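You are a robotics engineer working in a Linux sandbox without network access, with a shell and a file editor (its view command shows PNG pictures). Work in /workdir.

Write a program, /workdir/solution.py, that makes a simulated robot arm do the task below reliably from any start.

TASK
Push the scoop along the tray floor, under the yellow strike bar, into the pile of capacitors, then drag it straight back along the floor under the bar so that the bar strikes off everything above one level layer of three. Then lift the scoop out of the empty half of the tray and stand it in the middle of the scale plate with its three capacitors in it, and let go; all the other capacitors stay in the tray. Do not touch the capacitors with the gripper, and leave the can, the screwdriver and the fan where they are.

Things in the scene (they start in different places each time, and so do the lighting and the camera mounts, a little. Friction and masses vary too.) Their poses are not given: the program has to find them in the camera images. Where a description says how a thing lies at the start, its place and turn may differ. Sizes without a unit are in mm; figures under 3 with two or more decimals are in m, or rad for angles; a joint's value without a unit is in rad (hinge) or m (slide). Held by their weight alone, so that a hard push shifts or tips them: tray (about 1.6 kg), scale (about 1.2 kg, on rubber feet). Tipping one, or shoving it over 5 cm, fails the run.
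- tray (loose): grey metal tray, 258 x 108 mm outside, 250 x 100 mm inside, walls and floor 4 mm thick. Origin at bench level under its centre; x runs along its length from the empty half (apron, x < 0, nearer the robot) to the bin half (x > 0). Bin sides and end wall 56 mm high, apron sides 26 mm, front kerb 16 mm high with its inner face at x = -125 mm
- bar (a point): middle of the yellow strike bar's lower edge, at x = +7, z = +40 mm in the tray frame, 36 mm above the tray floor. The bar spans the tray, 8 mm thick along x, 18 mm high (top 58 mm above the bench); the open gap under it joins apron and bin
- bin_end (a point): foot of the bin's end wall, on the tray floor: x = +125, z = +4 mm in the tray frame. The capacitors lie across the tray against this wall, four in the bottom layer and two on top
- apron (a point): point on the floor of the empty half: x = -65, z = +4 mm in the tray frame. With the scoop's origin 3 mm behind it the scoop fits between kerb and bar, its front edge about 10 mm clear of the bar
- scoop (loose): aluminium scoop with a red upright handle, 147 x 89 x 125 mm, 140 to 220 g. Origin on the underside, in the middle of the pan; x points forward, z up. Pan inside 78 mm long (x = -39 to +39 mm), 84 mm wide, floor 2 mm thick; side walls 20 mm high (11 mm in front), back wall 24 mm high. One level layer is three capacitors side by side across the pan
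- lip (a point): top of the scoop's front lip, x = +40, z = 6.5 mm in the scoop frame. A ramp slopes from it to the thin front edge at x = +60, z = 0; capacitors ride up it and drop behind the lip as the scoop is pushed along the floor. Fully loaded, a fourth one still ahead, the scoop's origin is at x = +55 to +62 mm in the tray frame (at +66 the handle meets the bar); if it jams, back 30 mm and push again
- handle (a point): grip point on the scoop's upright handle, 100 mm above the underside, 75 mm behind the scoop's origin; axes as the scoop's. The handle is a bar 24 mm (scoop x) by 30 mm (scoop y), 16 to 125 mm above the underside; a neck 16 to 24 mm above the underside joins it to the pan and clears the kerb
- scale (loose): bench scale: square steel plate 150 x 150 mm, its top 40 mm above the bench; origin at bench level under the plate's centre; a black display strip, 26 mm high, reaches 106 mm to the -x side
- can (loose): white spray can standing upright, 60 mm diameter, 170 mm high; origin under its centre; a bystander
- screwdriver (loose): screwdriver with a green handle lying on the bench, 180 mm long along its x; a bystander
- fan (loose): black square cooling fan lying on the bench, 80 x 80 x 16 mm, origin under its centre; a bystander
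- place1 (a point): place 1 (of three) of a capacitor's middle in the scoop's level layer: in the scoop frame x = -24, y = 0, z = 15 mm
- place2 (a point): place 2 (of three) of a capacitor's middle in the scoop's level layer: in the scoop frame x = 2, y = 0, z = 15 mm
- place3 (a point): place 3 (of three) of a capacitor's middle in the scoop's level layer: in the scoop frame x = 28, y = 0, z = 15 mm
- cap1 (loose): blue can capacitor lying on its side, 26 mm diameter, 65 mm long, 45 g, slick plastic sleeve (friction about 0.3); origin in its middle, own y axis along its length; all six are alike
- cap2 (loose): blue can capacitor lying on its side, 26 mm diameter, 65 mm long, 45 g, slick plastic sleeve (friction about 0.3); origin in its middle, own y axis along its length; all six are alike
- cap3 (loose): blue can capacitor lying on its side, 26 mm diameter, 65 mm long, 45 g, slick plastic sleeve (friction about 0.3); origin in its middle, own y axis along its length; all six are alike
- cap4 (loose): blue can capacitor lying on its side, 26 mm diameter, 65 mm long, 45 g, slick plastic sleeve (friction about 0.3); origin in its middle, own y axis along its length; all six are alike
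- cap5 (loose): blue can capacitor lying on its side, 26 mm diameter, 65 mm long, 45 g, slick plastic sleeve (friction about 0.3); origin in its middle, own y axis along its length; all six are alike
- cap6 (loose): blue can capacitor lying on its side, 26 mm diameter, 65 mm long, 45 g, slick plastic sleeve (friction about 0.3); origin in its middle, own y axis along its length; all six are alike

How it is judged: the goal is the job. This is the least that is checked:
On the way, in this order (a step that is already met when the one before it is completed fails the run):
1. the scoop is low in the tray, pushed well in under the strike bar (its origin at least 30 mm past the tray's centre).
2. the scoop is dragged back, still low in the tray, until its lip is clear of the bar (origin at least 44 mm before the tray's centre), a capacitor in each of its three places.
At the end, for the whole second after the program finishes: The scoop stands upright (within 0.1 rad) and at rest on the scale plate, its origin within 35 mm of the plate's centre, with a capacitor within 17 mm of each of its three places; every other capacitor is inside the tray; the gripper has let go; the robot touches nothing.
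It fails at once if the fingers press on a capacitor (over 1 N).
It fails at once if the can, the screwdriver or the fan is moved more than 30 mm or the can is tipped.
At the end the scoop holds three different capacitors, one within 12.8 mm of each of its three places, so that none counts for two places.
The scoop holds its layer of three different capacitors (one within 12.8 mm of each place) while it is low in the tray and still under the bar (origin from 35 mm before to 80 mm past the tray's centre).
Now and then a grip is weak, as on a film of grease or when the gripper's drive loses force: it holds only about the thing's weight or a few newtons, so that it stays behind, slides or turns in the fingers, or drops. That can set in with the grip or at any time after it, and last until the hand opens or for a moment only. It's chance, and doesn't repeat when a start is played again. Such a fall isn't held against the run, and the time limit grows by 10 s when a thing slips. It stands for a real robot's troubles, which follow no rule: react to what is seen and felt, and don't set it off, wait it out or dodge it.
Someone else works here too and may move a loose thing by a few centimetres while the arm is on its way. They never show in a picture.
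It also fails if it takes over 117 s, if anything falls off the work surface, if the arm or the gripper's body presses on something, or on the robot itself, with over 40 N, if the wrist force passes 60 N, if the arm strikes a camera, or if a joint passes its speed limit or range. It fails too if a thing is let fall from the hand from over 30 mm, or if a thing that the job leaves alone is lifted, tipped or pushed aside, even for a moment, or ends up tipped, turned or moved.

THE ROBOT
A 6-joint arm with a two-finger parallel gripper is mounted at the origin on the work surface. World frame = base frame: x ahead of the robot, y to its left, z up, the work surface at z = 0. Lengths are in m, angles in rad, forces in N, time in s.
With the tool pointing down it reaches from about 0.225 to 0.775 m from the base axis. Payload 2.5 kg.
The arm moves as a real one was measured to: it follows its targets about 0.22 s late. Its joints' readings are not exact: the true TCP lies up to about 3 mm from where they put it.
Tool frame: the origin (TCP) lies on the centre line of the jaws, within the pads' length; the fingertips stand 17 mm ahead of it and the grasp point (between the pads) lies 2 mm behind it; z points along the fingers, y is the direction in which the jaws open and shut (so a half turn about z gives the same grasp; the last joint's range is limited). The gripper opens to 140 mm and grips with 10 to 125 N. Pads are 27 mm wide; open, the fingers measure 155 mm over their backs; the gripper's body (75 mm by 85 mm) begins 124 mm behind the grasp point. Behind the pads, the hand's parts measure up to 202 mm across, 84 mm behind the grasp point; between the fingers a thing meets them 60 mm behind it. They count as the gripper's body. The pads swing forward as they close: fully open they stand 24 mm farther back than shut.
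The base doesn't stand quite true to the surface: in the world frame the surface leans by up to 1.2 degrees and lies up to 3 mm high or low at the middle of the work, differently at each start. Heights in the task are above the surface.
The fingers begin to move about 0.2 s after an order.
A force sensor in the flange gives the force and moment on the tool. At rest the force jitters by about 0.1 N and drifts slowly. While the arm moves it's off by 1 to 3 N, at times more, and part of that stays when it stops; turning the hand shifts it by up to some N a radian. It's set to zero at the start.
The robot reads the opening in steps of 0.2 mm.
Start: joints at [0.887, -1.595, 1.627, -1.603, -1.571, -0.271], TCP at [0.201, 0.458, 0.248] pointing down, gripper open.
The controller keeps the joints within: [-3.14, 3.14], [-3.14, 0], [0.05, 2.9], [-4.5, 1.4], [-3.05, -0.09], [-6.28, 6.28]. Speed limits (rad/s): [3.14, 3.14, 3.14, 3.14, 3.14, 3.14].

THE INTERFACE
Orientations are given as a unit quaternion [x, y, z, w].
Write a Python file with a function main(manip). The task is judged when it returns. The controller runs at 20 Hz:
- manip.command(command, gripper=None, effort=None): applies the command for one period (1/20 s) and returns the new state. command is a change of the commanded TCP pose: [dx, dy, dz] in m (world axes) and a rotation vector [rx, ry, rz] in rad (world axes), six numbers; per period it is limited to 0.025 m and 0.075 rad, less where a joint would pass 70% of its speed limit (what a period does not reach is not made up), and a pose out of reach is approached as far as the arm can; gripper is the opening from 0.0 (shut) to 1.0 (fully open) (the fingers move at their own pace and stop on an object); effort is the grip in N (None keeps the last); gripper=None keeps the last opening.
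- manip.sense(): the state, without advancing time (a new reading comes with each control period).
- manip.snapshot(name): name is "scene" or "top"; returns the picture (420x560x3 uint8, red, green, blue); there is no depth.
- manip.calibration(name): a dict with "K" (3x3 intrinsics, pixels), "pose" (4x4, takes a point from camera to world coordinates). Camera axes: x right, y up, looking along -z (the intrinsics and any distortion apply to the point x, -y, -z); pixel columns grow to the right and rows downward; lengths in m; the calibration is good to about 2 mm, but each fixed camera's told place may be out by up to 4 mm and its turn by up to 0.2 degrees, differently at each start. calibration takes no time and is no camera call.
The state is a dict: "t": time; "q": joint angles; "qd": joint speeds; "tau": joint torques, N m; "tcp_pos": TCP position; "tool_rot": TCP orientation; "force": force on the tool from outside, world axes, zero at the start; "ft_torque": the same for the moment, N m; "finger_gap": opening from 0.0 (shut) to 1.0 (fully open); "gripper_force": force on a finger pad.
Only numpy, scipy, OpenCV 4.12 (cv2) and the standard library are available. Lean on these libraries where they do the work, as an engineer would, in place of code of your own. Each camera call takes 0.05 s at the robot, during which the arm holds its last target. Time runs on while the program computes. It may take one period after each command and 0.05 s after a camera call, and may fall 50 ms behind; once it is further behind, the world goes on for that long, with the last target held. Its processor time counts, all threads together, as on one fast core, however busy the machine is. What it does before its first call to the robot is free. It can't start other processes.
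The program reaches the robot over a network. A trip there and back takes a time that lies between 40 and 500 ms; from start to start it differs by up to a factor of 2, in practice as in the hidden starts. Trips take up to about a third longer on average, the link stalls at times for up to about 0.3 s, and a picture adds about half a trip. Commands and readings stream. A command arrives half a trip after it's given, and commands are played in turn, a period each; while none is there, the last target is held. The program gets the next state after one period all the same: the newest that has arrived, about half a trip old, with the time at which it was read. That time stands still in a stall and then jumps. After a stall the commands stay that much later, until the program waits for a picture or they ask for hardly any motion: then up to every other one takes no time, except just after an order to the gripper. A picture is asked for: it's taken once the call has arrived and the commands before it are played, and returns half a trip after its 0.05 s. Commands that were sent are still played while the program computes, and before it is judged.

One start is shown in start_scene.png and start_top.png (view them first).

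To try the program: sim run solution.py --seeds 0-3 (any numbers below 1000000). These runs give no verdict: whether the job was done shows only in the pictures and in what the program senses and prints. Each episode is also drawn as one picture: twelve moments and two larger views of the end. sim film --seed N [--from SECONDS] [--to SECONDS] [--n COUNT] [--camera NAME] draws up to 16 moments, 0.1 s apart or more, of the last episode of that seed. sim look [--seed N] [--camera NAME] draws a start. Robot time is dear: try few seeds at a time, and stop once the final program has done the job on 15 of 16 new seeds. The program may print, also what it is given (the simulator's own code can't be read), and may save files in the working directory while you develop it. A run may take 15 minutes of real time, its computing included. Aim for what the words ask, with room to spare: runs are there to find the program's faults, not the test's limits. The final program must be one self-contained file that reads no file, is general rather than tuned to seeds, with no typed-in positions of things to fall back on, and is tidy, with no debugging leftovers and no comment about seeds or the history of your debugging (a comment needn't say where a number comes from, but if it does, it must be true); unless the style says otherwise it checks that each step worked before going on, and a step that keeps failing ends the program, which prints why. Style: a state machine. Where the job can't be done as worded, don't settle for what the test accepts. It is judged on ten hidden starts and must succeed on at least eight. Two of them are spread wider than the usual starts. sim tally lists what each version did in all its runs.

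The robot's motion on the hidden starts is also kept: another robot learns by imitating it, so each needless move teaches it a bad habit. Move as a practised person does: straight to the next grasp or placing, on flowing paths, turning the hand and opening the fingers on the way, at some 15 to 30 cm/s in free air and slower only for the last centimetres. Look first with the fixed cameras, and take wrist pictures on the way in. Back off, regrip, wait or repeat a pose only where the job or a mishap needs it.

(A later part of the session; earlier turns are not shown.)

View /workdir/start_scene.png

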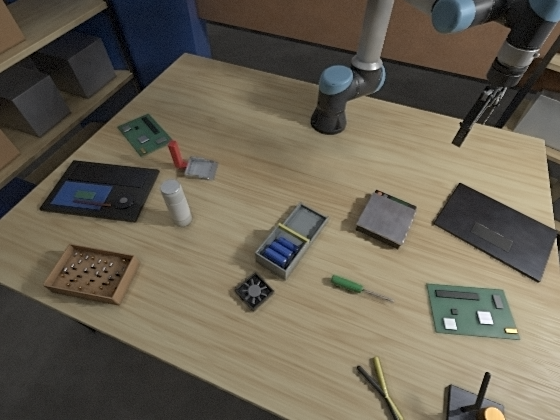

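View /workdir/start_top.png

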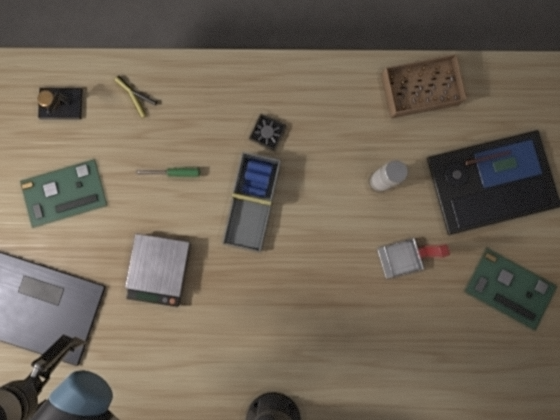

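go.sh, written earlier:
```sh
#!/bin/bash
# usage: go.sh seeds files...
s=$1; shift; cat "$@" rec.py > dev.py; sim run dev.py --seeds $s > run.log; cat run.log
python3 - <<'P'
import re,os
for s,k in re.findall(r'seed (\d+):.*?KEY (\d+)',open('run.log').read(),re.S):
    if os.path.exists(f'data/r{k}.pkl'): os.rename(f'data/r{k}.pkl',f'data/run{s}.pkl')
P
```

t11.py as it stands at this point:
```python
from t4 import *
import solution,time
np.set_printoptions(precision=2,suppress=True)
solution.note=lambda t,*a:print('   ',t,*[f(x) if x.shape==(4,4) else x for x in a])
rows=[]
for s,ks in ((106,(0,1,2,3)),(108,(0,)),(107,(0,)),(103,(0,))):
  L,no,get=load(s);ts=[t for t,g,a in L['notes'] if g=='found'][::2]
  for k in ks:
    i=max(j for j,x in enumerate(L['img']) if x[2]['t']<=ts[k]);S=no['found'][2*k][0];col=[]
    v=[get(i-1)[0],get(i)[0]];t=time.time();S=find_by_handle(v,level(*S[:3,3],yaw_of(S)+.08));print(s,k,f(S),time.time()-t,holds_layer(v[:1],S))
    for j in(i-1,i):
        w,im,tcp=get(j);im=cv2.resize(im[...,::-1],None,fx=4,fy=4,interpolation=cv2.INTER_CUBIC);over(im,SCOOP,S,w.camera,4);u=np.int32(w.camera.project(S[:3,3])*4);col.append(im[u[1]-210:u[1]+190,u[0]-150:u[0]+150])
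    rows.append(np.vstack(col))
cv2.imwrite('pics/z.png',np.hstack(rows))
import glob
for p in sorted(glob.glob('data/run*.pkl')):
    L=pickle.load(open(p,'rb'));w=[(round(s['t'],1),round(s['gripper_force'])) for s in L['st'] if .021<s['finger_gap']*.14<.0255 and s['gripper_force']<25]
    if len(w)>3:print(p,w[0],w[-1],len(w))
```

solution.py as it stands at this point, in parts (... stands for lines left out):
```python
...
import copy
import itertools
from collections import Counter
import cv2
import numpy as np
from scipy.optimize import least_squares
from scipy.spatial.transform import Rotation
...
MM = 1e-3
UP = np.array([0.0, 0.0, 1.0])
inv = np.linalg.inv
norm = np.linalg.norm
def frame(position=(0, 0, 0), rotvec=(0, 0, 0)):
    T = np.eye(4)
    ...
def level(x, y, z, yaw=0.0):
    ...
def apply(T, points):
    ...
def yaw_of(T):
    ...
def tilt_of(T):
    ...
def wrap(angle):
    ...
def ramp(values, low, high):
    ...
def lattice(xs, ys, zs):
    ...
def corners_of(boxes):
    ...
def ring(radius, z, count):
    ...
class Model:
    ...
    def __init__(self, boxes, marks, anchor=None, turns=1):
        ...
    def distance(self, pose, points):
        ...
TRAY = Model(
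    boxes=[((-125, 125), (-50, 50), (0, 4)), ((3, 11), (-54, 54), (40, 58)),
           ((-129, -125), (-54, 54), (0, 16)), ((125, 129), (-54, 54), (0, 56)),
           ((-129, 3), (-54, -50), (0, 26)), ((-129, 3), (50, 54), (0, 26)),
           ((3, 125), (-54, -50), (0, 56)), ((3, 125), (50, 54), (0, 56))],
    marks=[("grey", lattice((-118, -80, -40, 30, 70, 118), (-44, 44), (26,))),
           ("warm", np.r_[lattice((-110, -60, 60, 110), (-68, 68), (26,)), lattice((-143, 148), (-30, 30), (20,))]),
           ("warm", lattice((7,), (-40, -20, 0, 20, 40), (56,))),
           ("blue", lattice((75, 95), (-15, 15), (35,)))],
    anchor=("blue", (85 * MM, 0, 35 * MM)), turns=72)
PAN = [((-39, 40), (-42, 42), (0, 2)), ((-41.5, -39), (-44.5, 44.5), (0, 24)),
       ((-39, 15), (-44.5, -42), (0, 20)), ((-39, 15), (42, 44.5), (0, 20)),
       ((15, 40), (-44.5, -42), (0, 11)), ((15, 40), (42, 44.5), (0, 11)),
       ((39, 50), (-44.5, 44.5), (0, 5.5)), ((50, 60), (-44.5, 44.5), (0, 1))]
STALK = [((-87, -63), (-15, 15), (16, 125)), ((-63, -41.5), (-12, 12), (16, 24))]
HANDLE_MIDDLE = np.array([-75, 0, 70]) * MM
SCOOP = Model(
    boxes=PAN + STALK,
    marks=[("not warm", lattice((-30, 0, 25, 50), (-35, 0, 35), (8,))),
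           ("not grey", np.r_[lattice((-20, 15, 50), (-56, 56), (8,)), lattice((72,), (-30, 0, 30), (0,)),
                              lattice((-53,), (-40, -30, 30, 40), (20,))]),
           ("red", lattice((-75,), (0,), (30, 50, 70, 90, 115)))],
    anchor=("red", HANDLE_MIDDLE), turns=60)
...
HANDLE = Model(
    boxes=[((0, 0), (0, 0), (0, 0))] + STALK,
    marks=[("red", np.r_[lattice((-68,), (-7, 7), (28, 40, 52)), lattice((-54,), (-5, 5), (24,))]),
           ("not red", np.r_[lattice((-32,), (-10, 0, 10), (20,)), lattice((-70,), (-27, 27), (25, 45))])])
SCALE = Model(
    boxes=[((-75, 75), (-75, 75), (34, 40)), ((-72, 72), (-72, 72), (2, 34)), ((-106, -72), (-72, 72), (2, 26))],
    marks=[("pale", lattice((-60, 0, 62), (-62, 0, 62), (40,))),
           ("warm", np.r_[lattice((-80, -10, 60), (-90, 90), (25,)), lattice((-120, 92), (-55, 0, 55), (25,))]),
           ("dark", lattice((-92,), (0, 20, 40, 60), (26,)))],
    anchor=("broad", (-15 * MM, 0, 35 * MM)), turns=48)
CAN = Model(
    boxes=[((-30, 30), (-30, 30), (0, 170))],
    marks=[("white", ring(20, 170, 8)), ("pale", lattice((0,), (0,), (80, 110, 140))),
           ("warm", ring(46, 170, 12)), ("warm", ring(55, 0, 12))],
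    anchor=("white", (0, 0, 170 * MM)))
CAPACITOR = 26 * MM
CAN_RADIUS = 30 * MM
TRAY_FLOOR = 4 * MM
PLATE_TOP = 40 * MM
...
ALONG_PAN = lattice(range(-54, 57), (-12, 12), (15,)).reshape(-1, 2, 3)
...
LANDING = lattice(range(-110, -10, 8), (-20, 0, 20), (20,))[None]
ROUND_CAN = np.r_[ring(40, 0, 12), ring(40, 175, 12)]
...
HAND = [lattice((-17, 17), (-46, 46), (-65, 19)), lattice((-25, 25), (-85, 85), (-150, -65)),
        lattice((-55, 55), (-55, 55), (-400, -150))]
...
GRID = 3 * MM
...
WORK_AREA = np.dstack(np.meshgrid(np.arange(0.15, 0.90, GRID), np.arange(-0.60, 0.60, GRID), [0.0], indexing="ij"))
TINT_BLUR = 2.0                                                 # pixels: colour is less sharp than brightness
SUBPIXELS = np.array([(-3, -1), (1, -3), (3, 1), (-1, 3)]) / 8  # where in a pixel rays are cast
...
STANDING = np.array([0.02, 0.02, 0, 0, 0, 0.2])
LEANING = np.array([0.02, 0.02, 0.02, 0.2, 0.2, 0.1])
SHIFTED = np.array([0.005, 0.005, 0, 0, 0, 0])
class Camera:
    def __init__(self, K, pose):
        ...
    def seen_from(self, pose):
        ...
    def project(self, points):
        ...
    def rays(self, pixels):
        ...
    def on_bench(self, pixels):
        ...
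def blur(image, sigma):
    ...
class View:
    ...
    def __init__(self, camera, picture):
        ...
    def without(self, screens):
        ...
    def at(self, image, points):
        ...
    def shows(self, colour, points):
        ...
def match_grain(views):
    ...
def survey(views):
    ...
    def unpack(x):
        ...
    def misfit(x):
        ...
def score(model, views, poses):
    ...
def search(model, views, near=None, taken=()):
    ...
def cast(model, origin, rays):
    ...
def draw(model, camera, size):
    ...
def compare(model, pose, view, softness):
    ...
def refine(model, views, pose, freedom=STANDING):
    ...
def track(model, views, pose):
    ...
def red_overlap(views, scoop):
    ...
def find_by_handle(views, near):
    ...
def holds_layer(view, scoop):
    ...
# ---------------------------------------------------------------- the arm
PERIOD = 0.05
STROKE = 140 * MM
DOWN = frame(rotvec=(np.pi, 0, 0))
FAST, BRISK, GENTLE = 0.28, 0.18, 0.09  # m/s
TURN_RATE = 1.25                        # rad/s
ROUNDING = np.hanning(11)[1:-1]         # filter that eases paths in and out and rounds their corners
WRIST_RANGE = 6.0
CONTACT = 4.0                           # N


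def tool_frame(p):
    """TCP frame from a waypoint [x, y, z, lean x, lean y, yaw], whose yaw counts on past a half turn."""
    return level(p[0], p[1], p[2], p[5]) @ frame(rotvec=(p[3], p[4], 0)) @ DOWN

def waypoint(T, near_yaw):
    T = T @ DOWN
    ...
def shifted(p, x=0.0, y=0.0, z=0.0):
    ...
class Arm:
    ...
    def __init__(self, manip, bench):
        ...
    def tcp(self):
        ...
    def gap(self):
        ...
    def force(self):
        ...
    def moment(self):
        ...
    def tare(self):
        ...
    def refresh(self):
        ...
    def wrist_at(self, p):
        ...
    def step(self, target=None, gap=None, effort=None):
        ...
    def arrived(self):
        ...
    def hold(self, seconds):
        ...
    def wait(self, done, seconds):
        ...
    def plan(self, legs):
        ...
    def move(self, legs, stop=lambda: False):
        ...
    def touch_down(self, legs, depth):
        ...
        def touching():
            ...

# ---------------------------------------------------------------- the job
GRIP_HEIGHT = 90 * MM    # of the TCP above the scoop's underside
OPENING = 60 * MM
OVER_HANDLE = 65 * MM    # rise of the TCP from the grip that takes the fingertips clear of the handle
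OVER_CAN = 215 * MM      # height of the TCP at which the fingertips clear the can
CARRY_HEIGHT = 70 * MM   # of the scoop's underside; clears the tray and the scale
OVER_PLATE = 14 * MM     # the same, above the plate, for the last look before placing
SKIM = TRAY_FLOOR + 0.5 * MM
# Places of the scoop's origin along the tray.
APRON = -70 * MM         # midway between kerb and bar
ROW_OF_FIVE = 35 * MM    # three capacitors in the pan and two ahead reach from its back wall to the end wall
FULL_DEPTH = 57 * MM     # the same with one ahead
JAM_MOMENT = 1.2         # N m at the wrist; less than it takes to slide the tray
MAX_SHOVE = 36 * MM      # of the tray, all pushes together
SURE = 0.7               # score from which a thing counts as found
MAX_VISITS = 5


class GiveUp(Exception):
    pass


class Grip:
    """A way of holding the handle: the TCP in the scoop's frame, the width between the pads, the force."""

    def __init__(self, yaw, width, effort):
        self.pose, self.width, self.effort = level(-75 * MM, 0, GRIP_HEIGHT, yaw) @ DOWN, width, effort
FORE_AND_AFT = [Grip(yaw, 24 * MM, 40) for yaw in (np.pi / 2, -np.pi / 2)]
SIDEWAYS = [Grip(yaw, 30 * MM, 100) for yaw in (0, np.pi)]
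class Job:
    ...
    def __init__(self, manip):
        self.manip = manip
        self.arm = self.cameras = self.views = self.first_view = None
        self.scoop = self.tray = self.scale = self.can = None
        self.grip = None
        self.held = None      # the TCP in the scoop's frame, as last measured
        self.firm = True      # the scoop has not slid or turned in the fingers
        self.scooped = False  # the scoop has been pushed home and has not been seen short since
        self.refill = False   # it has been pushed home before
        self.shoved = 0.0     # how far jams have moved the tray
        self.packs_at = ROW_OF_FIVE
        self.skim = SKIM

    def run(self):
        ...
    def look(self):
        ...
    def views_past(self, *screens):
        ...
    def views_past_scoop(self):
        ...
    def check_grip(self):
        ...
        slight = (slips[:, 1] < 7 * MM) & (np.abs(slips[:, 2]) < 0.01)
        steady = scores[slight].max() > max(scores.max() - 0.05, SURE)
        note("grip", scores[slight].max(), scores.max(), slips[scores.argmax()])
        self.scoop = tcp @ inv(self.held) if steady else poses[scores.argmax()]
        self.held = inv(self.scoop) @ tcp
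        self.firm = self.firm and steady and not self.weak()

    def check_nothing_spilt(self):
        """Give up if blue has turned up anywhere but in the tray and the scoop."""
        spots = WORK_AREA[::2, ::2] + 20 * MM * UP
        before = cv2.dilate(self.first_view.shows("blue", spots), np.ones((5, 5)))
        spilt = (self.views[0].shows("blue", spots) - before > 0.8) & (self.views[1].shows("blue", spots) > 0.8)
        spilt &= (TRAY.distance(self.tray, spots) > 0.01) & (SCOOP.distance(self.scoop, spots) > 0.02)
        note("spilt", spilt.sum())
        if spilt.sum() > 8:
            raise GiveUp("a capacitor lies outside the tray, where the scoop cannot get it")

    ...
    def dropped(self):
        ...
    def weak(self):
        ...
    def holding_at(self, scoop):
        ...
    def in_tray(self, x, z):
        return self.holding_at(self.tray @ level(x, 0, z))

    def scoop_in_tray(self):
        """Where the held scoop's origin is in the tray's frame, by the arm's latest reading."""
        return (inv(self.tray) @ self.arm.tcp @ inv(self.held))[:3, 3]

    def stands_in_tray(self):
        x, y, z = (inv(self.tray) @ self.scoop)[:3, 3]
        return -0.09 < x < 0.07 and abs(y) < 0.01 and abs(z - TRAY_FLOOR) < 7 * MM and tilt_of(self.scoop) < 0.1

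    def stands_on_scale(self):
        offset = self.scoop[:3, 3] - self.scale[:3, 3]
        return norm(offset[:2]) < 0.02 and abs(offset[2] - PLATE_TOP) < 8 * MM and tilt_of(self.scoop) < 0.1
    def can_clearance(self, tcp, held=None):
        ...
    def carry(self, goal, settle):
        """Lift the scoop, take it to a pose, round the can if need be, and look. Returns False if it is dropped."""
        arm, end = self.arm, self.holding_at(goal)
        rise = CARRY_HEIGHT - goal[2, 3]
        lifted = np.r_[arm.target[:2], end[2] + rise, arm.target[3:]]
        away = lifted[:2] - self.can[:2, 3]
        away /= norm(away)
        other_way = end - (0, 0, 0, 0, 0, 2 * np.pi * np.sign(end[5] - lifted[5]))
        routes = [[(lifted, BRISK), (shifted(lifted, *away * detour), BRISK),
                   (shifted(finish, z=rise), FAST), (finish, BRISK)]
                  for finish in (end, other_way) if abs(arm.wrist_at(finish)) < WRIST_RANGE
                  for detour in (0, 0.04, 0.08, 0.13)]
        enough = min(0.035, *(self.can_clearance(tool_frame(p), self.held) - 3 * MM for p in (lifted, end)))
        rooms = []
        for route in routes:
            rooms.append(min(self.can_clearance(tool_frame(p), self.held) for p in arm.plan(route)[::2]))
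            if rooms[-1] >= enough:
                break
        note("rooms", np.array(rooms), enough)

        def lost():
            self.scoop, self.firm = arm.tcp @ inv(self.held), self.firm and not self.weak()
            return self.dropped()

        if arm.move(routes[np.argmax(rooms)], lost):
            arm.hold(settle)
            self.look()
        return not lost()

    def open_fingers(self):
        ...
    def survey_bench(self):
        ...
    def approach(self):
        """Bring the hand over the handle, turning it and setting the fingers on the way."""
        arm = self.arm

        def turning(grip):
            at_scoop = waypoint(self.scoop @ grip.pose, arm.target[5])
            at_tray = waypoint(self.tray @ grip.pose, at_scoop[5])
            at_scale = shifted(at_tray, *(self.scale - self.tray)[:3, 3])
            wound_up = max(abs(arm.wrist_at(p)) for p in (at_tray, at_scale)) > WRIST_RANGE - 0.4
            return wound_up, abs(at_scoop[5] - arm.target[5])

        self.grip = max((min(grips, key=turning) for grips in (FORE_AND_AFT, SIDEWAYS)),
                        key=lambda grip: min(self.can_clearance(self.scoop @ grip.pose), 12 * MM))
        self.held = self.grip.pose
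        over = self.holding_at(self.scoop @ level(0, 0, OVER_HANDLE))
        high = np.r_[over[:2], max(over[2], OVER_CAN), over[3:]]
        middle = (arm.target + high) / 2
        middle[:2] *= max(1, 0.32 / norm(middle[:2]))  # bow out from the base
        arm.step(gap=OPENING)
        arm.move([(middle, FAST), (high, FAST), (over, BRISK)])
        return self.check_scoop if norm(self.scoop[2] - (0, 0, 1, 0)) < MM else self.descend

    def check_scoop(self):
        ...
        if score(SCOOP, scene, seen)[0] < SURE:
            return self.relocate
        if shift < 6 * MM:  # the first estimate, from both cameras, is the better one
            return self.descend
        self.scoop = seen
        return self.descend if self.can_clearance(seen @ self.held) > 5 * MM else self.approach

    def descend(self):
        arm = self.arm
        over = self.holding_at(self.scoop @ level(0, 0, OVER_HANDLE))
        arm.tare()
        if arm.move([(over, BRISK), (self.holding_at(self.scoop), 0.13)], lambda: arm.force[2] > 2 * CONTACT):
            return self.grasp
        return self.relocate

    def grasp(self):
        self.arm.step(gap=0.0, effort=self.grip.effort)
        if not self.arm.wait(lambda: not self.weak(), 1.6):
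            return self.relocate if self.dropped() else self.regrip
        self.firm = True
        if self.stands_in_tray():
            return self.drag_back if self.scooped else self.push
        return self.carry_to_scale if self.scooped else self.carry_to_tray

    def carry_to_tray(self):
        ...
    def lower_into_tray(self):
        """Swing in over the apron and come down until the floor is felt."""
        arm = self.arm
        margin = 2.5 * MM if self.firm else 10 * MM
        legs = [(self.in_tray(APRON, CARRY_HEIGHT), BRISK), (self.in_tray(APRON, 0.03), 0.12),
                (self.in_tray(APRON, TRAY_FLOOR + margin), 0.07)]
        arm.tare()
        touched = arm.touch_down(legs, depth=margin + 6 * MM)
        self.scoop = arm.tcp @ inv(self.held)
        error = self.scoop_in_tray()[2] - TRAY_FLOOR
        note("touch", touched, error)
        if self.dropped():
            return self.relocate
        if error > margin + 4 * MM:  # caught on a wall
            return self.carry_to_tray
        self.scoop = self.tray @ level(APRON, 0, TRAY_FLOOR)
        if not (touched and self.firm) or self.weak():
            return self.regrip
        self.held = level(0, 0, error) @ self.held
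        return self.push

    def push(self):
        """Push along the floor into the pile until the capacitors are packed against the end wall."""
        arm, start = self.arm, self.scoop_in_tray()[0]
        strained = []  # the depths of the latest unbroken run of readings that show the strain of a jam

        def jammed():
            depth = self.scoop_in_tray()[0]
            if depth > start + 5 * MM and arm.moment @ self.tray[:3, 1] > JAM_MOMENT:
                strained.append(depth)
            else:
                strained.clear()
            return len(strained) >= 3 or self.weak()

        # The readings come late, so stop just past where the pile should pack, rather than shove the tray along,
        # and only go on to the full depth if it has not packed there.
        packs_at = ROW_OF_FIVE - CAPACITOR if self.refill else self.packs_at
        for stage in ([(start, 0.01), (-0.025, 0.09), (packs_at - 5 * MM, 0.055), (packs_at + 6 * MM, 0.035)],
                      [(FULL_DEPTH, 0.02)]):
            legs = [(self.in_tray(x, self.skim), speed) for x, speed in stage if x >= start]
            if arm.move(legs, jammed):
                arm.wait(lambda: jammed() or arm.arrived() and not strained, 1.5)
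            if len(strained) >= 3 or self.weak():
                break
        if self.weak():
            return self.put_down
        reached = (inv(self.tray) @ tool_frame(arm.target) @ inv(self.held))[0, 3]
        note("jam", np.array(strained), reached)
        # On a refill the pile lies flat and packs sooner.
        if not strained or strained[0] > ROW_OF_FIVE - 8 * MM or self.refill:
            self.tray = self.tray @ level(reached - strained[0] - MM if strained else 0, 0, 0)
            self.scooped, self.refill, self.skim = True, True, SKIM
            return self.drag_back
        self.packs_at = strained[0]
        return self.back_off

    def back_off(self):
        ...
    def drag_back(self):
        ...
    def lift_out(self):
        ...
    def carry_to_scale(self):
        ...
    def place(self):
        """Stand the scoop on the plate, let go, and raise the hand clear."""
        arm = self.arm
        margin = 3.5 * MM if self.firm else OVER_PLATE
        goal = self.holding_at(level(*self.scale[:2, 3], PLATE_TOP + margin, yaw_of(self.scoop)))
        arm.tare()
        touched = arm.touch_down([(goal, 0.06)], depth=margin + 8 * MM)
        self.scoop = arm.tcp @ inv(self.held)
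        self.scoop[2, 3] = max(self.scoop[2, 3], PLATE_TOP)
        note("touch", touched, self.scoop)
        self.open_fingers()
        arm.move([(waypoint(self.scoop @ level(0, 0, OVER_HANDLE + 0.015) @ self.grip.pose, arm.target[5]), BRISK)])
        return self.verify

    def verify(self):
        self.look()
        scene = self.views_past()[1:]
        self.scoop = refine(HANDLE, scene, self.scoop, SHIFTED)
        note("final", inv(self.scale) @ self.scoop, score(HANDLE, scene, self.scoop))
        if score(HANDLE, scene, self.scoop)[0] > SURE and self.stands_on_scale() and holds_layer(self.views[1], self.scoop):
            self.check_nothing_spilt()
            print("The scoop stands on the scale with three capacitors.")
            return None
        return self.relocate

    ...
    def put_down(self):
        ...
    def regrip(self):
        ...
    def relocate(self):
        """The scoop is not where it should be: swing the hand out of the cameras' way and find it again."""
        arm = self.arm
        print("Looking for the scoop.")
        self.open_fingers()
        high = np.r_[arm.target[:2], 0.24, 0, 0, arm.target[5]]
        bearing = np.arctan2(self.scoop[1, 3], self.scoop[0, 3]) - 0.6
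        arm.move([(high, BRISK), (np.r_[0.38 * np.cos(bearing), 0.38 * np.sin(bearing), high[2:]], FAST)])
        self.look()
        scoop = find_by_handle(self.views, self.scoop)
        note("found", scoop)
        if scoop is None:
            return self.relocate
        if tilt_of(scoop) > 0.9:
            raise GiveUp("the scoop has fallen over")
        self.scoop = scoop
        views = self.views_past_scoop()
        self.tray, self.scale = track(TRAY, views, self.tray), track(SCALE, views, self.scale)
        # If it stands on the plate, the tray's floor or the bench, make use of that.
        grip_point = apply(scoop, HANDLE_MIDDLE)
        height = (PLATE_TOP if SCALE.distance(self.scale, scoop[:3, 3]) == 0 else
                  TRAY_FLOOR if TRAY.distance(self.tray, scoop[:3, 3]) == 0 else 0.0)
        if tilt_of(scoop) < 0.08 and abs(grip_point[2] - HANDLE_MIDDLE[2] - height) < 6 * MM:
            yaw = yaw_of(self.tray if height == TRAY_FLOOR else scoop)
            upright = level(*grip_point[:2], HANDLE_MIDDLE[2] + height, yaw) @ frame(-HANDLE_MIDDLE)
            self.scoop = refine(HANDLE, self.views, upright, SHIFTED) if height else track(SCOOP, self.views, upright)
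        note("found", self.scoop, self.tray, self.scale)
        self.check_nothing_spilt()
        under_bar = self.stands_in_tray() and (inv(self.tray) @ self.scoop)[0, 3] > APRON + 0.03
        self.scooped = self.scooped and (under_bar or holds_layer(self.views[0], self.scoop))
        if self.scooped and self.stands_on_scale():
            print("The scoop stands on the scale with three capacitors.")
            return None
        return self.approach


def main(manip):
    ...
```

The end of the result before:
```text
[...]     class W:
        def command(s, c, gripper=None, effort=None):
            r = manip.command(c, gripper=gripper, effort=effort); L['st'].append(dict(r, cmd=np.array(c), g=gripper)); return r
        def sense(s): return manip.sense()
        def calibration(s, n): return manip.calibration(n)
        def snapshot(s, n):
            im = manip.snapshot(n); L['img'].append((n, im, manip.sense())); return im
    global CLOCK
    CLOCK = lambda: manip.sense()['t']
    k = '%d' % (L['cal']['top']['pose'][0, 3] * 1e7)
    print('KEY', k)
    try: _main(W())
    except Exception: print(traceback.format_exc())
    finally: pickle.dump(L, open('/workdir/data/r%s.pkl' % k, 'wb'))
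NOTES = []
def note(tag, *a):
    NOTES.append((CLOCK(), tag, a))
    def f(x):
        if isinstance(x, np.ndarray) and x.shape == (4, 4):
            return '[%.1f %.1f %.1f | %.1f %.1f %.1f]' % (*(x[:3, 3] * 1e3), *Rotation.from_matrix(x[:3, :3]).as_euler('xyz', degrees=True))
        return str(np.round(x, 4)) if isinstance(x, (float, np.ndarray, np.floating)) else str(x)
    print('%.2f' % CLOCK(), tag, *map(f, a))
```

```bash
cd /workdir && cp solution.py devsrc.py && python3 - <<'P'
s=open('devsrc.py').read()
def rep(a,b):
    global s
    assert s.count(a)==1,(s.count(a),a)
    s=s.replace(a,b)
rep("WRIST_RANGE = 6.0\nCONTACT = 4.0                           # N",
    "WRIST_RANGE = 6.0                       # rad either way that the last joint is allowed to go\nCONTACT = 4.0                           # N")
rep("OVER_PLATE = 14 * MM     # the same, above the plate, for the last look before placing\nSKIM = TRAY_FLOOR + 0.5 * MM\n",
    "OVER_PLATE = 14 * MM     # of the underside above the plate, for the last look before placing\nSKIM = TRAY_FLOOR + 0.5 * MM  # of the underside while it slides along the tray's floor\n")
rep("FULL_DEPTH = 57 * MM     # the same with one ahead\nJAM_MOMENT", "FULL_DEPTH = 57 * MM     # the same with one ahead\n# Limits.\nJAM_MOMENT")
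rep("MAX_VISITS = 5\n","MAX_VISITS = 5           # to any one state\n")
rep("class GiveUp(Exception):\n    pass\n", 'class GiveUp(Exception):\n    """The job cannot go on; the message says why."""\n')
rep("""        self.packs_at = ROW_OF_FIVE
        self.skim = SKIM
""","""        self.packs_at = ROW_OF_FIVE  # the depth at which the next push is expected to meet firm resistance
        self.skim = SKIM             # the height of the next push
""")
rep("""    def stands_in_tray(self):
""","""    def stands_on_bench(self):
        return abs(self.scoop[2, 3]) < MM and tilt_of(self.scoop) < 0.001

    def stands_in_tray(self):
""")
rep("if norm(self.scoop[2] - (0, 0, 1, 0)) < MM else","if self.stands_on_bench() else")
rep("""        other_way = end - (0, 0, 0, 0, 0, 2 * np.pi * np.sign(end[5] - lifted[5]))
""","""        ways = sorted((end + (0, 0, 0, 0, 0, turns * 2 * np.pi) for turns in (-1, 0, 1)),
                      key=lambda p: abs(p[5] - lifted[5]))
        ways = [p for p in ways if abs(arm.wrist_at(p)) < WRIST_RANGE]  # to turn the hand, the shortest first
""")
rep("""                  for finish in (end, other_way) if abs(arm.wrist_at(finish)) < WRIST_RANGE
                  for detour in (0, 0.04, 0.08, 0.13)]""","""                  for finish in ways[:2] for detour in (0, 0.04, 0.08, 0.13)]""")
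rep("    def descend(self):\n", '    def descend(self):\n        """Lower the open fingers round the handle; stop if they meet anything."""\n')
rep("    def grasp(self):\n", '    def grasp(self):\n        """Close on the handle, check width and force, and go on with whatever is left to do."""\n')
rep("    def verify(self):\n", '    def verify(self):\n        """See that the scoop stands on the plate with its layer, and that nothing is spilt."""\n')
rep("""        if score(HANDLE, scene, self.scoop)[0] > SURE and self.stands_on_scale() and holds_layer(self.views[1], self.scoop):
""","""        seen = score(HANDLE, scene, self.scoop)[0] > SURE
        if seen and self.stands_on_scale() and holds_layer(self.views[1], self.scoop):
""")
rep("""        self.scoop = arm.tcp @ inv(self.held)
        self.scoop[2, 3] = max(self.scoop[2, 3], PLATE_TOP)
        note("touch", touched, self.scoop)
""","""        self.scoop = arm.tcp @ inv(self.held)
        note("touch", touched, self.scoop)
        if self.firm and not (touched or self.weak()):  # nothing under the scoop
            return self.carry_to_scale
        self.scoop[2, 3] = max(self.scoop[2, 3], PLATE_TOP)
""")
rep("""        # If it stands on the plate, the tray's floor or the bench, make use of that.
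        grip_point = apply(scoop, HANDLE_MIDDLE)
        height = (PLATE_TOP if SCALE.distance(self.scale, scoop[:3, 3]) == 0 else
                  TRAY_FLOOR if TRAY.distance(self.tray, scoop[:3, 3]) == 0 else 0.0)
        if tilt_of(scoop) < 0.08 and abs(grip_point[2] - HANDLE_MIDDLE[2] - height) < 6 * MM:
            yaw = yaw_of(self.tray if height == TRAY_FLOOR else scoop)
            upright = level(*grip_point[:2], HANDLE_MIDDLE[2] + height, yaw) @ frame(-HANDLE_MIDDLE)
            self.scoop = refine(HANDLE, self.views, upright, SHIFTED) if height else track(SCOOP, self.views, upright)
""","""        self.scoop = self.settled(scoop)
""")
rep("""    def check_nothing_spilt(self):
""","""    def settled(self, scoop):
        \"\"\"A rough pose of the scoop made exact, if it stands on the plate, the tray's floor or the bench.\"\"\"
        handle = apply(scoop, HANDLE_MIDDLE)
        height = (PLATE_TOP if SCALE.distance(self.scale, scoop[:3, 3]) == 0 else
                  TRAY_FLOOR if TRAY.distance(self.tray, scoop[:3, 3]) == 0 else 0.0)
        if tilt_of(scoop) > 0.08 or abs(handle[2] - HANDLE_MIDDLE[2] - height) > 6 * MM:
            return scoop
        yaw = yaw_of(self.tray if height == TRAY_FLOOR else scoop)
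        upright = level(*handle[:2], HANDLE_MIDDLE[2] + height, yaw) @ frame(-HANDLE_MIDDLE)
        return refine(HANDLE, self.views, upright, SHIFTED) if height else track(SCOOP, self.views, upright)

    def check_nothing_spilt(self):
""")
rep("""        # On a refill the pile lies flat and packs sooner.
        if not strained or strained[0] > ROW_OF_FIVE - 8 * MM or self.refill:
            self.tray = self.tray @ level(reached - strained[0] - MM if strained else 0, 0, 0)
            self.scooped, self.refill, self.skim = True, True, SKIM
            return self.drag_back
        self.packs_at = strained[0]
        return self.back_off
""","""        if strained and strained[0] < ROW_OF_FIVE - 8 * MM and not self.refill:
            self.packs_at = strained[0]
            return self.back_off
        if strained:  # from there on the tray went along
            self.tray = self.tray @ level(reached - strained[0] - MM, 0, 0)
        self.scooped, self.refill, self.skim = True, True, SKIM
        return self.drag_back
""")
rep("""        # and only go on to the full depth if it has not packed there.
""","""        # and only go on to the full depth if it has not packed there. On a refill it lies flat and packs sooner.
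""")
open('devsrc.py','w').write(s)
P
cat > strip.sh <<'E'
#!/bin/bash
grep -v '^\s*note(' devsrc.py > solution.py
grep -n 'note' solution.py; awk 'length>120{print FILENAME": long "FNR}' solution.py; python3 -m pyflakes solution.py 2>&1 | head; python3 -c "import solution"
E
chmod +x strip.sh; ./strip.sh; ./go.sh 35 devsrc.py; cat fault.py mkf.py
```

```text
seed 35: ran (29.7 s, 0.62 s of it while the program computed)
  peaks (forces smoothed over 0.04 s; joint_speed as a share of its limit): {'wrist_N': 16.16, 'joint_speed': 0.54}; upsets: ['scoop was moved 22 mm at 2.7 s']
  printed:
    KEY 4865701
    0.00 STATE survey_bench
    0.98 scoop [537.8 220.3 0.0 | 0.0 0.0 -132.0] 0.9424
    1.03 tray [499.9 -100.0 0.0 | 0.0 0.0 15.0] 0.9868
    1.03 scale [512.9 -340.0 0.0 | 0.0 0.0 7.5] 0.942
    1.03 can [720.0 240.0 0.0 | 0.0 0.0 -180.0] 0.9116
    1.17 bench [0.0 -0.0 1.2 | 0.2 0.0 0.0] [485.5 -5.0 1223.7 | 4.0 0.7 -90.9] [1123.2 189.4 877.4 | 36.7 -0.0 107.0]
    1.17 start [535.1 214.4 0.0 | 0.0 0.0 -132.9] [499.0 -97.9 0.0 | 0.0 0.0 15.3]
    1.17 STATE approach
    3.52 STATE check_scoop
    4.33 relook [539.8 191.9 0.0 | 0.0 0.0 -133.0] 0.023 [0.9752]
    4.33 STATE descend
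    5.38 STATE grasp
    6.08 STATE carry_to_tray
    6.08 rooms [0.047] 0.035
    10.39 grip 0.993 0.993 [-0.004  0.     0.   ]
    10.47 zfit [-1.5 -5.7 1.7 | -0.0 0.0 -0.0]
    10.53 tray [499.2 -98.5 0.0 | 0.0 0.0 15.4] [-73.5 5.7 90.0 | 180.0 0.0 90.0] [0.9755]
    10.53 STATE lower_into_tray
    14.13 touch True -0.0005
    14.13 STATE push
    16.73 jam [0.0355 0.0368 0.0379] 0.041
    16.73 STATE drag_back
    18.48 STATE lift_out
    20.16 grip 0.9934 0.9934 [-0.008  0.     0.14 ]
    20.16 layer [0.082 0.083]
    20.23 scale [517.9 -334.6 0.0 | 0.0 0.0 6.1]
    20.23 STATE carry_to_scale
    20.23 rooms [0.3506] 0.035
    22.91 grip 0.9934 0.9934 [-0.004  0.     0.07 ]
    22.98 scale [517.5 -334.7 0.0 | 0.0 0.0 6.1] [0.8763] [0.8805]
    22.98 STATE place
    25.68 touch True [517.9 -334.7 39.1 | -0.0 -0.0 15.4]
    27.18 STATE verify
    28.24 final [-5.4 0.2 40.0 | -0.0 -0.0 9.3] [0.9759]
    28.24 layer [0.086 0.086]
    28.24 spilt 0
    The scoop stands on the scale with three capacitors.
seed 35 drawn, picture: /workdir/pics/film_73_35.png
1 run

# dev only: emulate a failing grip by easing the real fingers open while the program is shown a normal grip
_main0 = main
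def main(manip):
    key = '%d' % (manip.calibration('top')['pose'][0, 3] * 1e7)
    state_name, delay, kind = FAULTS[key]
    class F:
        on = False; used = False; t0 = None; n = 0
        def fake(s, r):
            if s.on and kind != 'drive':
                r = dict(r)
                if s.job.arm.tcp[2, 3] - s.floor < 0.142 and s.n < s.limit: r.update(finger_gap=.0234/.14, gripper_force=40.)
                else: r.update(finger_gap=0., gripper_force=40.)
            if s.on and kind == 'drive': r = dict(r, gripper_force=3.)
            return r
        def command(s, c, gripper=None, effort=None):
            st = [n for n in NOTES if n[1] == 'STATE']
            if not s.used and st[-1][2][0] == state_name and manip.sense()['t'] - st[-1][0] >= delay:
                s.on = s.used = True; note('FAULT', kind); s.floor = 0.0; s.limit = 999 if kind != 'drop' else 10
                if kind in ('stay', 'drop'): return s.fake(manip.command(c, gripper=.0265/.14))
            s.n += s.on
            if gripper is not None and gripper > 0: s.on = False
            return s.fake(manip.command(c, gripper=gripper, effort=effort))
        def sense(s): return s.fake(manip.sense())
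        def calibration(s, n): return manip.calibration(n)
        def snapshot(s, n): return manip.snapshot(n)
    f = F(); f.job = Job(f)
    try: f.job.run()
    except GiveUp as e: print('Stopped', e)
import pickle,sys
F=eval(sys.argv[1])
open('fk.py','w').write('\nFAULTS=%r\n'%{'%d'%(pickle.load(open(f'data/run{s}.pkl','rb'))['cal']['top']['pose'][0,3]*1e7):v for s,v in F.items()})
```

```bash
cd /workdir && python3 mkf.py "{30:('carry_to_tray',0.0,'stay'),31:('push',1.0,'drive'),32:('lift_out',0.0,'stay')}"; ./go.sh 30-32 devsrc.py fault.py fk.py | grep -v -E 'rooms|bench|zfit| can | scale \['
```

```text
seed 30: ran (42.84 s, 1.62 s of it while the program computed)
  peaks (forces smoothed over 0.04 s; joint_speed as a share of its limit): {'wrist_N': 16.61, 'joint_speed': 0.35}
  printed:
    KEY 4532807
    0.76 scoop [509.3 198.8 0.0 | 0.0 0.0 -18.0] 0.9956
    0.82 tray [581.3 -49.4 0.0 | 0.0 0.0 5.0] 0.9906
    0.94 start [508.5 199.1 0.0 | 0.0 0.0 -14.1] [577.0 -48.7 0.0 | 0.0 0.0 3.3]
    0.94 STATE approach
    2.95 STATE check_scoop
    3.57 relook [507.7 199.2 0.0 | 0.0 0.0 -14.5] 0.0008 [0.992]
    3.57 STATE descend
    4.52 STATE grasp
    5.12 STATE carry_to_tray
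    5.12 FAULT stay
    6.27 STATE relocate
    Looking for the scoop.
    9.36 fits [504.7 203.4 -3.7 | -0.2 1.8 -8.9] [504.7 203.4 -3.7 | -0.3 1.8 -8.8] [504.7 203.6 -3.8 | -0.3 1.8 -8.6] [0.7726 0.7722 0.7724]
    9.36 found [504.7 203.4 -3.7 | -0.2 1.8 -8.9]
    9.56 found [506.7 198.3 0.0 | 0.0 0.0 -13.4] [577.0 -48.7 0.0 | 0.0 0.0 3.4] [487.6 -324.8 0.0 | 0.0 0.0 -8.2]
    9.56 spilt 0
    9.56 STATE approach
    11.56 STATE check_scoop
    12.17 relook [505.9 198.3 0.0 | 0.0 0.0 -14.0] 0.0009 [0.9917]
    12.17 STATE descend
    13.12 STATE grasp
    13.72 STATE carry_to_tray
    14.87 STATE relocate
    Looking for the scoop.
    18.12 fits [517.6 192.1 -4.1 | -0.1 1.7 -5.7] [517.6 192.8 -3.9 | -0.2 1.7 -4.8] [517.6 192.7 -3.9 | -0.2 1.6 -4.9] [0.7727 0.7707 0.7712]
    18.12 found [517.6 192.1 -4.1 | -0.1 1.7 -5.7]
    18.46 found [519.7 187.8 0.0 | 0.0 0.0 -9.4] [576.9 -48.9 0.0 | 0.0 0.0 3.4] [487.5 -324.9 0.0 | 0.0 0.0 -8.1]
    18.46 spilt 0
    18.46 STATE approach
    20.41 STATE check_scoop
    21.02 relook [519.1 187.9 0.0 | 0.0 0.0 -9.7] 0.0007 [0.992]
    21.07 STATE descend
    22.02 STATE grasp
    22.62 STATE carry_to_tray
    25.08 grip 0.9934 0.9934 [-0.008  0.     0.21 ]
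    25.23 tray [577.0 -49.4 0.0 | 0.0 0.0 3.5] [-74.4 -1.0 90.0 | 180.0 0.0 90.0] [0.9892]
    25.23 STATE lower_into_tray
    28.48 touch True -0.0002
    28.48 STATE push
    31.02 jam [0.0369 0.0379 0.0388] 0.041
    31.02 STATE drag_back
    32.77 STATE lift_out
    34.19 grip 0.9934 0.9934 [-0.008  0.009  0.14 ]
    34.19 layer [0.083 0.083]
    34.27 STATE carry_to_scale
    36.83 grip 0.9723 0.9896 [ 0.008  0.012 -0.14 ]
    36.91 STATE place
    39.21 touch True [487.4 -324.9 39.3 | -0.0 -0.0 3.5]
    40.55 STATE verify
    41.38 final [-8.1 -1.3 40.0 | -0.0 -0.0 11.6] [0.9152]
    41.38 layer [0.083 0.083]
    41.38 spilt 0
    The scoop stands on the scale with three capacitors.
seed 31: ran (30.23 s, 0.64 s of it while the program computed)
  peaks (forces smoothed over 0.04 s; joint_speed as a share of its limit): {'wrist_N': 20.0, 'joint_speed': 0.29}; upsets: ['scoop was moved 18 mm at 3.0 s']
  printed:
    KEY 4420362
    0.93 scoop [551.2 275.3 0.0 | 0.0 0.0 72.0] 0.9553
    0.98 tray [515.0 -72.0 0.0 | 0.0 0.0 0.0] 0.9642
    1.12 start [549.3 271.1 0.0 | 0.0 0.0 73.0] [516.0 -70.2 0.0 | 0.0 0.0 -1.0]
    1.12 STATE approach
    3.42 STATE check_scoop
    4.20 relook [549.5 287.9 0.0 | 0.0 0.0 73.4] 0.0168 [0.969]
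    4.20 STATE descend
    5.21 STATE grasp
    5.90 STATE carry_to_tray
    9.29 grip 0.9927 0.9934 [-0.008  0.006  0.14 ]
    9.45 tray [516.0 -70.2 0.0 | 0.0 0.0 -1.0] [-78.1 -1.6 90.0 | 180.0 0.0 -90.0] [0.9582]
    9.45 STATE lower_into_tray
    12.60 touch True 0.0011
    12.60 STATE push
    13.65 FAULT drive
    13.80 STATE put_down
    The grip has given way.
    14.45 STATE regrip
    15.50 STATE grasp
    16.25 STATE push
    17.95 jam [0.0344 0.0355 0.0371] 0.041
    17.95 STATE drag_back
    19.70 STATE lift_out
    21.37 grip 0.9926 0.9934 [-0.008  0.003  0.14 ]
    21.37 layer [0.08  0.079]
    21.45 STATE carry_to_scale
    24.08 grip 0.9926 0.9934 [-0.008  0.006  0.07 ]
    24.16 STATE place
    26.30 touch True [575.8 -255.2 41.0 | -0.0 -0.0 -1.0]
    27.76 STATE verify
    28.78 final [1.6 -2.4 41.0 | -0.0 -0.0 -5.4] [0.9139]
    28.78 layer [0.081 0.079]
    28.78 spilt 0
    The scoop stands on the scale with three capacitors.
seed 32: ran (37.55 s, 1.29 s of it while the program computed)
  peaks (forces smoothed over 0.04 s; joint_speed as a share of its limit): {'wrist_N': 17.42, 'joint_speed': 0.27}
  printed:
    KEY 4703303
    0.86 scoop [527.3 -311.2 0.0 | 0.0 0.0 -18.0] 0.9887
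    0.93 tray [497.3 19.4 0.0 | 0.0 0.0 -5.0] 0.9766
    1.08 start [531.7 -307.6 0.0 | 0.0 0.0 -23.4] [496.8 21.0 0.0 | 0.0 0.0 -5.9]
    1.08 STATE approach
    4.68 STATE check_scoop
    5.36 relook [531.1 -309.0 0.0 | 0.0 0.0 -21.5] 0.0024 [0.9712]
    5.36 STATE descend
    6.32 STATE grasp
    6.97 STATE carry_to_tray
    9.87 grip 0.9923 0.9932 [ 0.008  0.    -0.07 ]
    10.03 tray [496.7 21.1 0.0 | 0.0 0.0 -6.0] [-73.6 -2.5 90.0 | 180.0 0.0 90.0] [0.9762]
    10.03 STATE lower_into_tray
    12.89 touch True 0.0016
    12.89 STATE push
    15.49 jam [0.0372 0.0378 0.0387] 0.041
    15.49 STATE drag_back
    17.29 STATE lift_out
    17.29 FAULT stay
    18.82 grip 0.9934 0.9934 [-0.004  0.009  0.07 ]
    18.82 layer [0.076 0.075]
    18.95 STATE carry_to_scale
    20.00 STATE relocate
    Looking for the scoop.
    23.91 fits [426.5 28.8 1.4 | -0.5 2.1 -6.9] [426.5 28.7 1.4 | -0.5 2.1 -7.0] [426.6 29.0 1.3 | -0.5 2.0 -6.7] [0.8042 0.8055 0.8038]
    23.91 found [426.5 28.7 1.4 | -0.5 2.1 -7.0]
    24.08 found [429.8 29.9 4.0 | 0.0 0.0 -6.1] [499.8 20.6 0.0 | 0.0 0.0 -6.1] [530.9 240.4 0.0 | 0.0 0.0 1.5]
    24.08 spilt 0
    24.08 layer [0.075 0.075]
    24.08 STATE approach
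    25.63 STATE descend
    26.59 STATE grasp
    27.24 STATE drag_back
    27.69 STATE lift_out
    29.34 grip 0.9934 0.9934 [-0.004  0.     0.07 ]
    29.34 layer [0.078 0.08 ]
    29.47 STATE carry_to_scale
    32.00 grip 0.9934 0.9934 [-0.008  0.     0.07 ]
    32.08 STATE place
    33.77 touch True [530.8 240.5 42.0 | 0.0 0.0 -6.1]
    35.17 STATE verify
    36.11 final [-9.0 -1.1 42.0 | 0.0 0.0 -7.6] [0.9934]
    36.11 layer [0.08  0.081]
    36.11 spilt 0
    The scoop stands on the scale with three capacitors.
seed 30 drawn, picture: /workdir/pics/film_76_30.png
seed 31 drawn, picture: /workdir/pics/film_76_31.png
seed 32 drawn, picture: /workdir/pics/film_76_32.png
3 run
```

```bash
cd /workdir && python3 - <<'P'
import pickle,numpy as np
L=pickle.load(open('data/run30.pkl','rb'))
for s in L['st']:
    if 12.9<s['t']<15.6: print('%.2f'%s['t'],np.round(np.array(s['tcp_pos'])*1e3,1),'%.1f'%(s['finger_gap']*140),'%.1f'%s['gripper_force'],np.round(s['force'],1),s['g'])
P
sim film --seed 30 --from 13.4 --to 15.6 --n 8; grep -n -A1 '^seed 30' run.log
```

```text
12.92 [432.8 217.7 133.9] 60.0 0.0 [-1.3  0.5  1. ] None
12.97 [432.8 217.6 128.7] 60.0 0.0 [-0.8  0.6  0.4] None
13.02 [432.9 217.6 123.1] 60.0 0.0 [-0.2  0.4  0.3] None
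13.07 [433.  217.5 117.2] 60.0 0.0 [-1.1  0.9  0.1] None
13.12 [433.  217.4 111.3] 60.0 0.0 [-0.6  0.  -0. ] None
13.17 [433.  217.3 105.7] 60.0 0.0 [-0.8  0.2  0.1] 0.0
13.22 [433.  217.2 100.6] 60.0 0.0 [-0.5  0.7 -0.1] None
13.27 [433.  217.1  96.2] 60.0 0.0 [-1.  -0.1 -0.3] None
13.32 [432.9 217.1  92.7] 60.0 0.0 [-0.9  0.2 -0.7] None
13.37 [432.9 217.   90.1] 60.0 0.0 [-1.3  0.3 -0.6] None
13.42 [433.  217.   88.3] 60.0 0.0 [-1.1  0.6  0.2] None
13.47 [432.9 217.   87. ] 60.0 0.0 [-0.9  0.3  0.2] None
13.52 [432.9 217.   86.2] 60.0 0.0 [-0.7  0.2 -0. ] None
13.57 [432.9 217.   85.6] 59.1 0.0 [-0.3 -0.2 -0.2] None
13.62 [432.9 217.   85.3] 48.0 0.0 [-0.3 -0.1  0. ] None
13.67 [433. 217.  85.] 35.5 0.0 [-0.3  0.2 -0. ] None
13.72 [433.  217.   84.9] 23.7 33.6 [-8.   2.  37.3] None
13.77 [433.6 217.1  85.4] 23.2 40.2 [-0.5  0.8  7.7] None
13.82 [433.6 217.1  85.4] 23.2 40.4 [-0.9  0.4  8.5] None
13.87 [433.6 217.1  85.4] 23.2 40.4 [-1.   0.4  8.8] None
13.92 [433.6 217.1  85.4] 23.2 44.1 [-2.8  0.6  2.6] None
13.97 [433.4 217.   85.1] 23.4 40.2 [-0.2 -0.2  4.2] None
14.02 [433.4 217.   85. ] 23.7 19.0 [-0.   0.1  1.9] None
14.07 [433.3 217.   84.9] 23.7 16.9 [ 0.1 -0.   1.4] None
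14.12 [433.3 217.   85. ] 23.7 16.7 [-0.  -0.   0.6] None
14.17 [433.1 217.   85.2] 23.7 16.6 [-0.5 -0.3 -0.7] None
14.22 [432.9 217.   86. ] 23.7 16.5 [-0.8 -0.1 -2.2] None
14.27 [432.7 217.   87.6] 23.7 15.7 [-0.4 -0.3 -2. ] None
14.32 [432.7 217.   90.4] 23.7 14.5 [-0.9  0.1 -2.3] None
14.37 [432.7 217.1  94.5] 23.7 12.9 [-0.2  0.2 -2.4] None
14.42 [432.7 217.2  99.8] 23.7 11.1 [ 0.3  0.5 -1.7] None
14.47 [432.8 217.2 106.1] 23.7 11.0 [-0.2  0.8 -1.5] None
14.52 [432.8 217.  113.2] 23.4 15.6 [-0.7  0.4 -1.8] None
14.57 [432.8 216.5 120.5] 23.2 16.2 [-0.6  0.9 -1.6] None
14.62 [432.8 214.9 127.7] 23.1 16.2 [-0.2  0.5 -0.8] None
14.67 [432.6 212.  134.3] 22.9 16.2 [ 0.1  1.  -1. ] None
14.71 [432.4 208.1 139.1] 22.6 16.2 [-0.6  1.8 -1.2] None
14.76 [431.9 201.8 143.9] 14.4 0.0 [-2.2  2.5 -0.7] None
14.82 [431.5 191.8 148.1] 0.5 0.0 [-0.3  1.7 -0.2] None
14.87 [431.  181.5 150.6] 0.0 0.0 [-1.   1.5  0.6] None
14.92 [430.5 170.  152.4] 0.0 0.0 [-0.2  0.5  0.5] 0.4285714285714285
14.97 [429.8 157.7 153.7] 0.0 0.0 [-0.1  0.9 -0.1] None
15.02 [429.2 144.9 154.5] 0.0 0.0 [0.3 0.7 0.3] None
15.07 [428.5 132.1 155.2] 0.0 0.0 [-0.3  0.2  1.6] None
15.12 [427.7 119.9 155.6] 0.0 0.0 [-1.  -0.1  1.1] None
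15.17 [427.  109.2 155.9] 0.0 0.0 [-0.5 -1.8 -0.1] None
15.22 [426.3 100.8 156.1] 0.0 0.0 [-1.2 -1.5  0.1] None
15.27 [425.7  94.6 156.2] 0.0 0.0 [-1.5 -2.   0.2] None
15.32 [425.3  90.4 156.4] 0.0 0.0 [-1.6 -1.4 -0.6] None
15.37 [425.   87.5 156.4] 4.0 0.0 [-1.  -0.7 -0. ] None
15.42 [424.7  85.7 156.4] 16.1 0.0 [-1.7 -0.5 -0.4] None
15.47 [424.6  84.4 156.4] 28.7 0.0 [-1.6  0.1 -0.9] None
15.52 [424.5  83.6 156.4] 41.1 0.0 [-1.7 -0.6 -0.6] None
15.57 [424.4  83.1 156.4] 53.6 0.0 [-1.3 -0.2 -0.1] None
picture: /workdir/pics/part_2_30.png
1:seed 30: ran (42.84 s, 1.62 s of it while the program computed)
2-  peaks (forces smoothed over 0.04 s; joint_speed as a share of its limit): {'wrist_N': 16.61, 'joint_speed': 0.35}
--
175:seed 30 drawn, picture: /workdir/pics/film_76_30.png
176-seed 31 drawn, picture: /workdir/pics/film_76_31.png
```

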